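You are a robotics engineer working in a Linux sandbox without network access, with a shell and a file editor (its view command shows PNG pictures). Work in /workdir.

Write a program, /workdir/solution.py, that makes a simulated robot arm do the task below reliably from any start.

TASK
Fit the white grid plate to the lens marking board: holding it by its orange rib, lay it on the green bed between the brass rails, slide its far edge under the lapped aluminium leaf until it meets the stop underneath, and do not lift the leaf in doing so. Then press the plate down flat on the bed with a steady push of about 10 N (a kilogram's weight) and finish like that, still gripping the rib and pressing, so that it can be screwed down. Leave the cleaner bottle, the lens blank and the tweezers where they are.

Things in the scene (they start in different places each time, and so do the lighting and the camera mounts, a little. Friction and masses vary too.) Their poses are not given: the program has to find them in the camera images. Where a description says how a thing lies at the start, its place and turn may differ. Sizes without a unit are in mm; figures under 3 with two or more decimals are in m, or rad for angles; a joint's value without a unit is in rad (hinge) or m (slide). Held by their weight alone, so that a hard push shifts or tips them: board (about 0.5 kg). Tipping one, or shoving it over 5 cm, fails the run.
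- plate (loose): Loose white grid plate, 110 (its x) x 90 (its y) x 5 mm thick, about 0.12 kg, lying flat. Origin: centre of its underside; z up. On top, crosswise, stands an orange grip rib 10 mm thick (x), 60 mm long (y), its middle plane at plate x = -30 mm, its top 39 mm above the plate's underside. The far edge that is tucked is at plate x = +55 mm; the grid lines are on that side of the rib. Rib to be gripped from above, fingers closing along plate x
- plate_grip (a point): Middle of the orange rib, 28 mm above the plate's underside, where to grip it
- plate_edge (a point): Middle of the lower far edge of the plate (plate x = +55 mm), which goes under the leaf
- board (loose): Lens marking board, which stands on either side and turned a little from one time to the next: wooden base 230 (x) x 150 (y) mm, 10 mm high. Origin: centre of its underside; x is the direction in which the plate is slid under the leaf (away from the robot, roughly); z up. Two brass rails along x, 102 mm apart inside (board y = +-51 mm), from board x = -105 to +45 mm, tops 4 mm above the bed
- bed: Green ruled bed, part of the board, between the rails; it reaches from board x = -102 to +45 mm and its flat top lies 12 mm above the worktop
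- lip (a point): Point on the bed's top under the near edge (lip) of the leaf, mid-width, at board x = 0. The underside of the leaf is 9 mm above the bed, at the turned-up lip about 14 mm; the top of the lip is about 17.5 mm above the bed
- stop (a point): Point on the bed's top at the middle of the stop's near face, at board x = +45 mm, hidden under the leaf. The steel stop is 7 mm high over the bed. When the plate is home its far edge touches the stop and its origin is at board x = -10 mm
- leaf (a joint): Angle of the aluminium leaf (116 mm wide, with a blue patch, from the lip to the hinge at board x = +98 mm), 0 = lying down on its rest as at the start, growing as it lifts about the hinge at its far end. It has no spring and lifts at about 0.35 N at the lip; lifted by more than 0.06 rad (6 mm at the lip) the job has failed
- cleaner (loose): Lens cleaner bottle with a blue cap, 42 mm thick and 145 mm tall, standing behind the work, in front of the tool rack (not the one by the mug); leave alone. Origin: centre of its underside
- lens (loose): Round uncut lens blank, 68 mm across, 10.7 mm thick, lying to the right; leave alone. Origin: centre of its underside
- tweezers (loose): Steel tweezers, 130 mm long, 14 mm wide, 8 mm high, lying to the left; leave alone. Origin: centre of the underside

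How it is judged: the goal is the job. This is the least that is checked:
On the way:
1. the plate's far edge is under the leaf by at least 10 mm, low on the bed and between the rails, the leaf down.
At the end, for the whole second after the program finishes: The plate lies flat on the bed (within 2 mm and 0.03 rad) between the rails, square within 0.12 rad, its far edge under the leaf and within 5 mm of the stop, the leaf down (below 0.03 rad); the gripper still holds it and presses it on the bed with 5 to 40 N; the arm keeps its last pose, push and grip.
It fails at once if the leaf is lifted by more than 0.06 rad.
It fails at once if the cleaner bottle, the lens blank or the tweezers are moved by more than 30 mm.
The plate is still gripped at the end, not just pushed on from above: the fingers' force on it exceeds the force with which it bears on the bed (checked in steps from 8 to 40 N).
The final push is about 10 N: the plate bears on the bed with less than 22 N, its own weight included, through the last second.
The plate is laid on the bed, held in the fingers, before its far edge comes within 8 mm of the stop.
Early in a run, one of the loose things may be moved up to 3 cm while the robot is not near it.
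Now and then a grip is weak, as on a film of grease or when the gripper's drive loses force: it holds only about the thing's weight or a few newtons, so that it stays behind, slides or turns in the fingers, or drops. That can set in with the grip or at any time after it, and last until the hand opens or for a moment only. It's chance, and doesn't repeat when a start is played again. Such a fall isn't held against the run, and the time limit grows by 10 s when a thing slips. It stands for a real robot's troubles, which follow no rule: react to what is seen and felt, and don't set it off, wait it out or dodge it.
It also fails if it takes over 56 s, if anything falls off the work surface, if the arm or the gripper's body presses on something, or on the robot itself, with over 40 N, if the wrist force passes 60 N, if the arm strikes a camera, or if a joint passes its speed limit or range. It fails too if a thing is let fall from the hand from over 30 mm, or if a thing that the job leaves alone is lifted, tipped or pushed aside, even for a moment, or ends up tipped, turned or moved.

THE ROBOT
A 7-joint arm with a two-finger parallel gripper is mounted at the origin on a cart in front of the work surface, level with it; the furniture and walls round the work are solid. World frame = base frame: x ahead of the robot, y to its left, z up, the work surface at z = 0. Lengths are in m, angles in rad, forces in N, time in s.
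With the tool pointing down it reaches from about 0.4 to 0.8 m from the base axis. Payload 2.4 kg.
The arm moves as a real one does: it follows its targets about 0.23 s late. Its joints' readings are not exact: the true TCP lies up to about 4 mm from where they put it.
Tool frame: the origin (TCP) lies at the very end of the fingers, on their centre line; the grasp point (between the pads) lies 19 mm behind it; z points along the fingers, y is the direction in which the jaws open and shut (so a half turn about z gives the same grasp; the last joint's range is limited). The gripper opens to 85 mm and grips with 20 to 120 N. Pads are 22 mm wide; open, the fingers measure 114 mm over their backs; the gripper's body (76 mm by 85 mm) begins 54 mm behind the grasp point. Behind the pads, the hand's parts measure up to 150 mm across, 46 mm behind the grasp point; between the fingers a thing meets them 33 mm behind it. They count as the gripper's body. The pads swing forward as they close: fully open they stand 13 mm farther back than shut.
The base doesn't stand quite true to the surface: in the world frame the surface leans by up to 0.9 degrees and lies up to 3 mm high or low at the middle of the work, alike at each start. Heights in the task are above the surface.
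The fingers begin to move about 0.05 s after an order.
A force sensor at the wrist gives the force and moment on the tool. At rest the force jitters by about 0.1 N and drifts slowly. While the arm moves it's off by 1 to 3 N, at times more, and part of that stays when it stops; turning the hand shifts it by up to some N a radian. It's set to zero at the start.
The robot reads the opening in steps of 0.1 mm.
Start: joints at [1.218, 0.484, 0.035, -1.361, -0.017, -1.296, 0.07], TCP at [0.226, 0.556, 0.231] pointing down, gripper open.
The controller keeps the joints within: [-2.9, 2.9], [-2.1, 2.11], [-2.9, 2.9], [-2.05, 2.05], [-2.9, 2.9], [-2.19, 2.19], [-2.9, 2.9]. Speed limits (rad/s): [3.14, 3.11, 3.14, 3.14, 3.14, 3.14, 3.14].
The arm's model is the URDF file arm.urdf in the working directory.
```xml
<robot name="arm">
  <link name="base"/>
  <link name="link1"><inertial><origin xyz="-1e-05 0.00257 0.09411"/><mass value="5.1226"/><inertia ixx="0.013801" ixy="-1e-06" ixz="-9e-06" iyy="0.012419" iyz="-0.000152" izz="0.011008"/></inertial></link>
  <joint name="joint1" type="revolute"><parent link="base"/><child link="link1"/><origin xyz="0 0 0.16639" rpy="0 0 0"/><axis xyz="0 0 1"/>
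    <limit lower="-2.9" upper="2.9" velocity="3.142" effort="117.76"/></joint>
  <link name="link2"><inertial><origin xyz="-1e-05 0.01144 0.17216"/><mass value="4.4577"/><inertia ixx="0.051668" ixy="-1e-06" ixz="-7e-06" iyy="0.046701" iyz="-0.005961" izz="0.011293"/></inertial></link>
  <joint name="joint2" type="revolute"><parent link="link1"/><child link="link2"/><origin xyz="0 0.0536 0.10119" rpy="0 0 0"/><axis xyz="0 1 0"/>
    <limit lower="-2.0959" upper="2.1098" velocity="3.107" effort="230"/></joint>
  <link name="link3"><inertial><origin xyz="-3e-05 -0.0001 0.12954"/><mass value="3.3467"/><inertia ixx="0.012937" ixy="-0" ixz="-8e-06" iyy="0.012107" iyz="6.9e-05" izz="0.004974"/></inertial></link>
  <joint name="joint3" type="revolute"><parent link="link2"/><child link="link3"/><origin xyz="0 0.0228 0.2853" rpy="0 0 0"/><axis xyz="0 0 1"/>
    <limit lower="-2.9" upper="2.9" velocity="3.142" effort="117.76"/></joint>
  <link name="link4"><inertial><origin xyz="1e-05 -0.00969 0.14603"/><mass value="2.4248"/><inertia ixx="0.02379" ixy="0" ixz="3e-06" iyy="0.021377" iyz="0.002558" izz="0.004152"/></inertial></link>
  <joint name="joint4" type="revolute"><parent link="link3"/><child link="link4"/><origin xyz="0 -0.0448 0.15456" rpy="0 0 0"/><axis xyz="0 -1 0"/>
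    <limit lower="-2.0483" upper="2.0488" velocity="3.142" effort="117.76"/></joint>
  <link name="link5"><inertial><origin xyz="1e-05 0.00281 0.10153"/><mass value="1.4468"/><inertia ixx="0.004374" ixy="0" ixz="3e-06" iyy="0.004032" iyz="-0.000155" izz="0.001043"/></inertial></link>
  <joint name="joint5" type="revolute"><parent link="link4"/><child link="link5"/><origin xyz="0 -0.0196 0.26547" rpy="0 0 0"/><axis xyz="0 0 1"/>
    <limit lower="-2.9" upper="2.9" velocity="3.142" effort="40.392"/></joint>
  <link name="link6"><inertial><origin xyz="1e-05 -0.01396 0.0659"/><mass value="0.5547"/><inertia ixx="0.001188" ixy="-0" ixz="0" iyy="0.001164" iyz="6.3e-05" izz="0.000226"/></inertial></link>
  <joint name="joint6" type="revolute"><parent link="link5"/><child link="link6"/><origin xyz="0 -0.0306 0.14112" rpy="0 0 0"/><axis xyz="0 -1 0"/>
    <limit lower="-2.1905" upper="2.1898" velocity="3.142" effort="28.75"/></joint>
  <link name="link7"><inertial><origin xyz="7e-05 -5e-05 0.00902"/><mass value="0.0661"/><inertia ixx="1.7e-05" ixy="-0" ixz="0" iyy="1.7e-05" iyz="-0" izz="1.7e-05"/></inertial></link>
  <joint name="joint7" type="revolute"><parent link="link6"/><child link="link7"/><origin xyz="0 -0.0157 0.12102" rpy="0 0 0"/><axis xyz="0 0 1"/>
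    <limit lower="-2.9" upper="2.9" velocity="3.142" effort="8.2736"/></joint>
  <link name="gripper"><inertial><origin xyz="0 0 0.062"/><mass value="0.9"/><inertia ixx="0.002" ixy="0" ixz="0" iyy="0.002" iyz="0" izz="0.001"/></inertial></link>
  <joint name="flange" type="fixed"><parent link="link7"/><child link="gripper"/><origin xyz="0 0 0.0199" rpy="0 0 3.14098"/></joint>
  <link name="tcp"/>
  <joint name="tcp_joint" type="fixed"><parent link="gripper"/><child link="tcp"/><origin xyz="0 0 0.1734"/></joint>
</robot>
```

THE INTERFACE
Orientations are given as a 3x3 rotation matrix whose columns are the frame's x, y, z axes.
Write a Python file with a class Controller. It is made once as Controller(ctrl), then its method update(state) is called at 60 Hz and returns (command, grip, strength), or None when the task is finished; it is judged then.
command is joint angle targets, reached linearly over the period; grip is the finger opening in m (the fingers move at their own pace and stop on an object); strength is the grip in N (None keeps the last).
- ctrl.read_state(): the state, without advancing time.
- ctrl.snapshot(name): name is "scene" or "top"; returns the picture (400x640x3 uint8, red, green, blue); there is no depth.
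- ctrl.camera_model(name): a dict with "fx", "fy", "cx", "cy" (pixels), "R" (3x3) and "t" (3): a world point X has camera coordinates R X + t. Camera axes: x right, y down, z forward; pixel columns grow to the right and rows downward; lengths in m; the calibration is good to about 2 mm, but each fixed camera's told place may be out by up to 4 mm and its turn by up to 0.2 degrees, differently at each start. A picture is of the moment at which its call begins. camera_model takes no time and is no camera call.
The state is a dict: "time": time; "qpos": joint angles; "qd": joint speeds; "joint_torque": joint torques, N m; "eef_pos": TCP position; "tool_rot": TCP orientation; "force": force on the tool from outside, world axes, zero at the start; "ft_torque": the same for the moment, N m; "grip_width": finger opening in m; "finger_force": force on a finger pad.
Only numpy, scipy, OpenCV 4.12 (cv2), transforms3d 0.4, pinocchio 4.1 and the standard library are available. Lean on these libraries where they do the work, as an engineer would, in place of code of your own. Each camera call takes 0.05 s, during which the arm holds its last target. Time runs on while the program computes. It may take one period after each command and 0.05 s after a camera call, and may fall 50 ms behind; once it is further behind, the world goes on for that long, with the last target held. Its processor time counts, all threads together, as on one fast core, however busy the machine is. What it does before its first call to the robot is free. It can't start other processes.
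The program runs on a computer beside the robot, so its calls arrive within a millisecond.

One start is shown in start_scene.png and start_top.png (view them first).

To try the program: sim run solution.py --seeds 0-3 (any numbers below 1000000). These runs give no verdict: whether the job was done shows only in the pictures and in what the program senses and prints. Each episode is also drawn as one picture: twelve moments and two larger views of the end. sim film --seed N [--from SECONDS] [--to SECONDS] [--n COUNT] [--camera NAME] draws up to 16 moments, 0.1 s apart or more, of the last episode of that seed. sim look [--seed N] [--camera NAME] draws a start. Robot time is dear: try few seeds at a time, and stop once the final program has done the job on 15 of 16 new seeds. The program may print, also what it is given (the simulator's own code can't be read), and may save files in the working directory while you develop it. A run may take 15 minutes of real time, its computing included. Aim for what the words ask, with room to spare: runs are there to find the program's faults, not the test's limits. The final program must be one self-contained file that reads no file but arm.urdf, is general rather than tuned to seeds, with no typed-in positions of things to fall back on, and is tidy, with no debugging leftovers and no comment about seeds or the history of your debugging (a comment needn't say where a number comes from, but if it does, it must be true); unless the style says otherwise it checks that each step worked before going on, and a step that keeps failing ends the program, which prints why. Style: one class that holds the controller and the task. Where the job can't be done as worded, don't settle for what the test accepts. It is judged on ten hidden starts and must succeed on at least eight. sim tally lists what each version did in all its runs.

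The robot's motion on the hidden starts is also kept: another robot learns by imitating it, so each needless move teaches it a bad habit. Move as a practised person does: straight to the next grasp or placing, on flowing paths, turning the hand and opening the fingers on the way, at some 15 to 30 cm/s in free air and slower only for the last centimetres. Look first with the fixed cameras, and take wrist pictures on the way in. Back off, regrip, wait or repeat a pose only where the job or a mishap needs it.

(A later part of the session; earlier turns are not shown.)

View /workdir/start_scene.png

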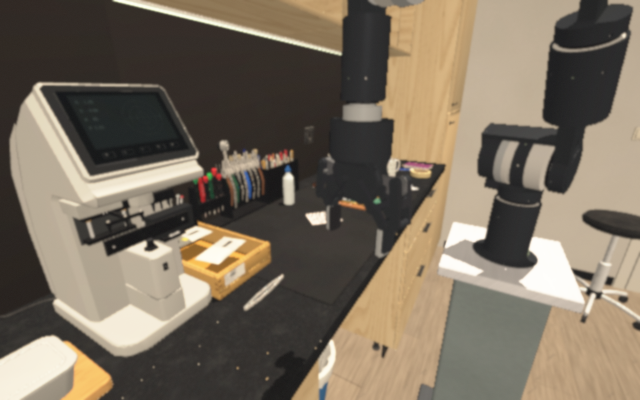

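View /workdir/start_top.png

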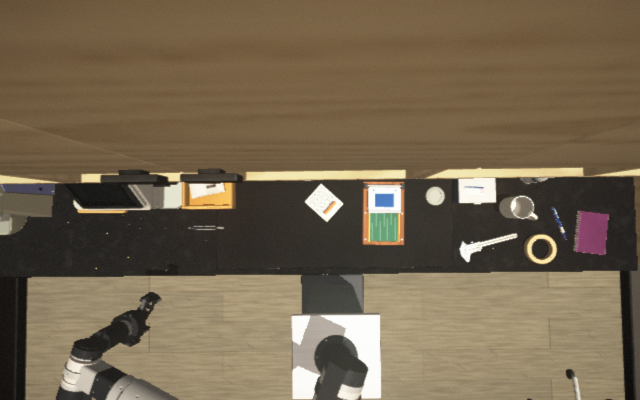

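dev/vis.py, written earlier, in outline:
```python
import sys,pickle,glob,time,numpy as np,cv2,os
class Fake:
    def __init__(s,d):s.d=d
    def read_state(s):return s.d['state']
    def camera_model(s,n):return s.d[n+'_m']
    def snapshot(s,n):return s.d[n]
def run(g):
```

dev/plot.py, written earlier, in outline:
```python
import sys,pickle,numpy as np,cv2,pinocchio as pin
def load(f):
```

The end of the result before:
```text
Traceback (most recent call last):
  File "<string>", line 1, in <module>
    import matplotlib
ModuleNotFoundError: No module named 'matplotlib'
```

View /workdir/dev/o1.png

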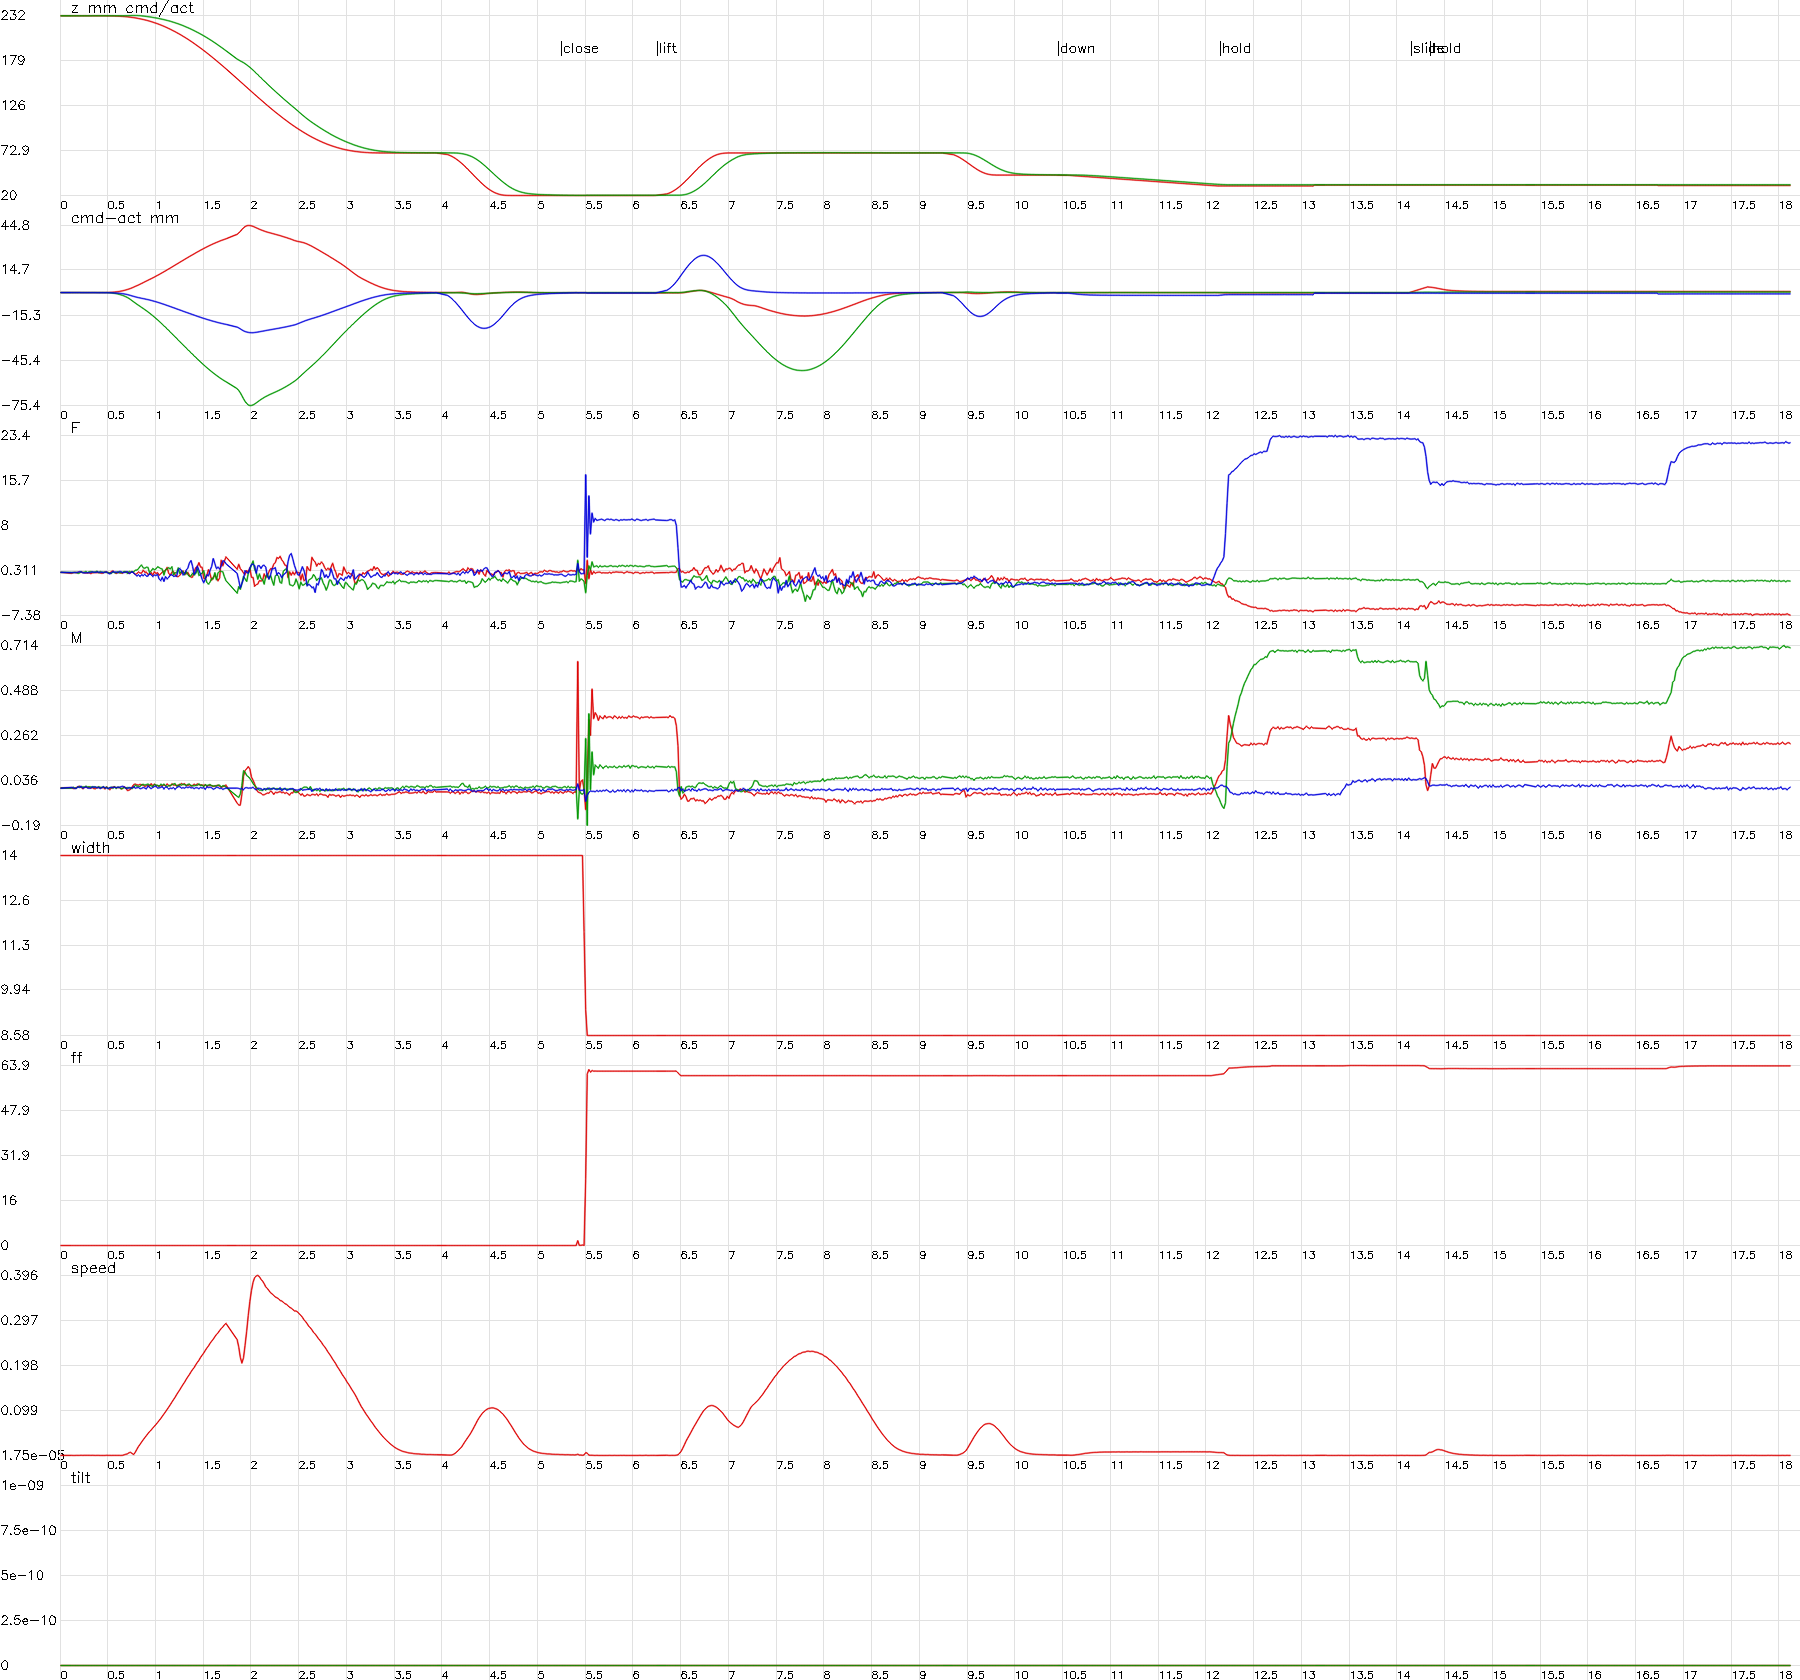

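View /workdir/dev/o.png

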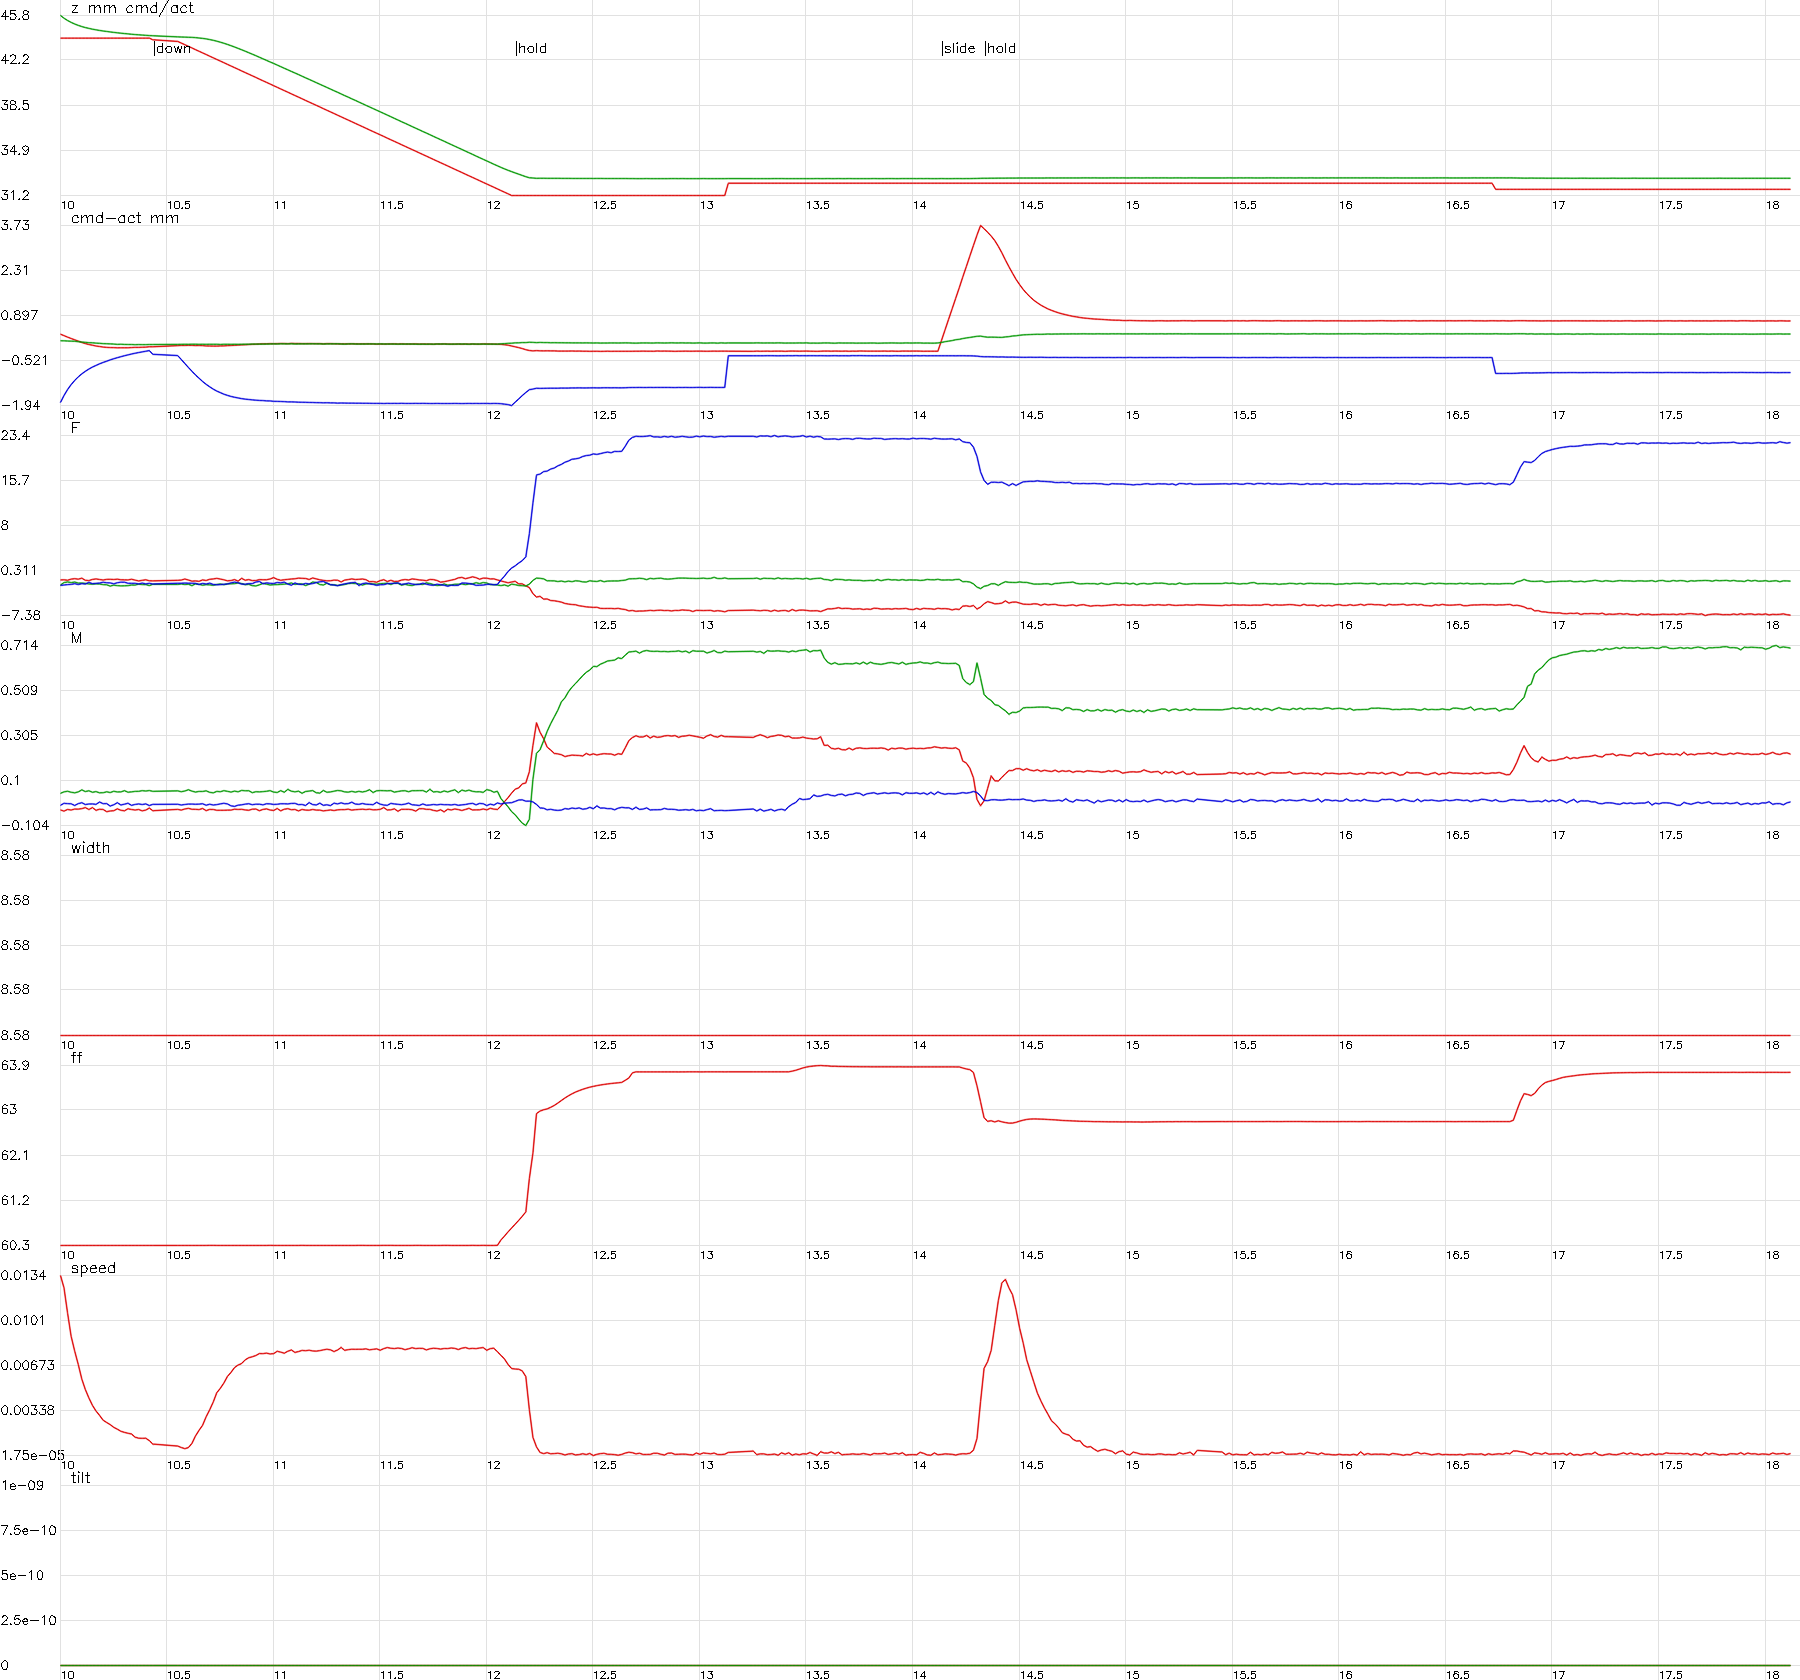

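```bash
cd /workdir; cat > dev/held.py <<'E'
import sys;sys.path.insert(0,'dev')
from vis import *;from plot import load
D,pics=load(sys.argv[1]);c=Controller(None);T=[];sg=[.02,.02,1e-5,1e-5,1e-5,.2]
for k in range(0,len(pics),2):
    V=[]
    for n,st,m,im in pics[k:k+2]:
        c.ctrl=Fake({'state':st,n:im,n+'_m':m});V.append(c.take_view(n))
    hand=pin.SE3(st['tool_rot'],st['eef_pos'])
    if k==0:
        c.board=run(c.search(V[:1],BOARD,0,np.arange(-.6,.61,.1)));c.board,_=run(c.fit(V,BOARD,c.board,sg));p=run(c.search(V,PLATE,0,np.arange(0,6.28,np.pi/18)))
    c.board,sb=run(c.fit(V,BOARD,c.board,sg))
    if k==6: rel=hand.actInv(p)
    if k>6: p,sp=run(c.fit(V,PLATE,hand*rel,[.005,.005,.01,.05,.01,.02]));print('   rel',(pin.log6((hand*rel).actInv(p)).vector*1e3).round(1))
    else: p,sp=run(c.fit(V,PLATE,p,sg))
    print(st['time'],c.scene_shift.round(2),(c.board.translation*1e3).round(1),round(c.yaw_of(c.board),3),(sb*1e3).round(1),(p.translation*1e3).round(1),round(c.yaw_of(p),3),(sp*1e3).round(1))
    th=[(BOARD,c.board),(PLATE,p)]
    T.append(np.hstack([draw(c,V[0],pics[k][3],th,(270,175,400,275),4),draw(c,V[1],pics[k+1][3],th,(290,160,410,260),4)]))
if len(T)%2:T.append(T[0]*0)
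cv2.imwrite('dev/o.png',np.vstack([np.hstack(T[i:i+2]) for i in range(0,len(T),2)])[...,::-1])
from scipy.optimize import least_squares
t=np.arange(0,10.4,1/600);u=np.array([np.interp(t,D['time']+1/60,D['qc'][:,j]) for j in range(7)]).T
from scipy.signal import lfilter
for j in range(7):
    def res(x):
        y=np.interp(t-x[0],t,u[:,j])-u[0,j]
        for tau in x[1:]:a=np.exp(-1/600/tau);y=lfilter([1-a],[1,-a],y)
        m=(D['time']>3)&(D['time']<10.3);return np.interp(D['time'][m],t,y)+u[0,j]-D['qpos'][m,j]
    r=least_squares(res,[.05,.1,.04],bounds=(1e-3,1));print(j,r.x.round(3),r.fun.std())
E
python dev/held.py dev/e_0.pkl
```

View /workdir/dev/o.png

```text
0.05 [-1.48 -1.34] [ 536.4 -131.6   -0. ] 0.059 [0.2 0.2 0.  0.  0.  3.1] [516.2 133.8  -0. ] 1.274 [ 0.4  0.4  0.   0.   0.  12.2]
1.7833 [-1.23 -1.12] [ 536.4 -131.6   -0. ] 0.059 [0.2 0.2 0.  0.  0.  3.1] [516.1 133.6  -0. ] 1.273 [ 0.4  0.4  0.   0.   0.  12.2]
3.9833 [-1.13 -1.17] [ 536.4 -131.6   -0. ] 0.059 [0.2 0.2 0.  0.  0.  3.1] [512.2 140.3  -0. ] 1.267 [ 2.   2.1  0.   0.   0.  32.6]
6.2833 [-1.06 -1.16] [ 536.4 -131.6   -0. ] 0.059 [0.2 0.2 0.  0.  0.  3.1] [511.3 134.7  -0. ] 1.275 [ 2.1  2.1  0.   0.   0.  38.5]
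   rel [ -6.6  -9.5  -2.6 -16.3  -1.5  -5.5]
9.2833 [-1.01 -1.11] [ 536.2 -131.7   -0. ] 0.059 [0.3 0.4 0.  0.  0.  7.4] [ 465.1 -139.4   47.3] 0.048 [ 0.7  2.   1.9 26.1  9.7 17.1]
   rel [ -7.1  -4.2  -1.  -30.7   0.4   0.7]
10.4833 [-0.99 -1.11] [ 536.2 -131.8   -0. ] 0.06 [0.3 0.4 0.  0.  0.  7.7] [ 464.4 -134.1   23. ] 0.055 [ 0.8  3.8  2.1 25.3  9.5 18. ]
   rel [ -6.8  -1.5   0.7 -32.1  -1.   -0.7]
13.1833 [-1.   -1.08] [ 536.2 -131.8   -0. ] 0.06 [0.4 0.4 0.  0.  0.  7.8] [ 464.8 -131.4   13. ] 0.054 [ 0.8  4.3  2.3 24.5  9.6 18.4]
   rel [ -6.1   0.6   1.5 -27.7  -1.2  -2.7]
15.3833 [-1.   -1.06] [ 536.1 -131.8   -0. ] 0.061 [0.4 0.4 0.  0.  0.  8. ] [ 468.4 -129.3   13.8] 0.051 [ 0.9  1.9  1.9 27.6  9.6 18.6]
0 [0.095 0.128 0.001] 0.00044185726819571404
1 [0.102 0.121 0.001] 0.0006957858966421448
2 [0.075 0.141 0.002] 0.00018012731975719802
3 [0.099 0.128 0.001] 0.000592683388186676
4 [0.09  0.134 0.001] 0.00047154271239325754
5 [0.091 0.141 0.001] 0.0008761205495179576
6 [0.029 0.124 0.069] 0.00029138600738937517
```

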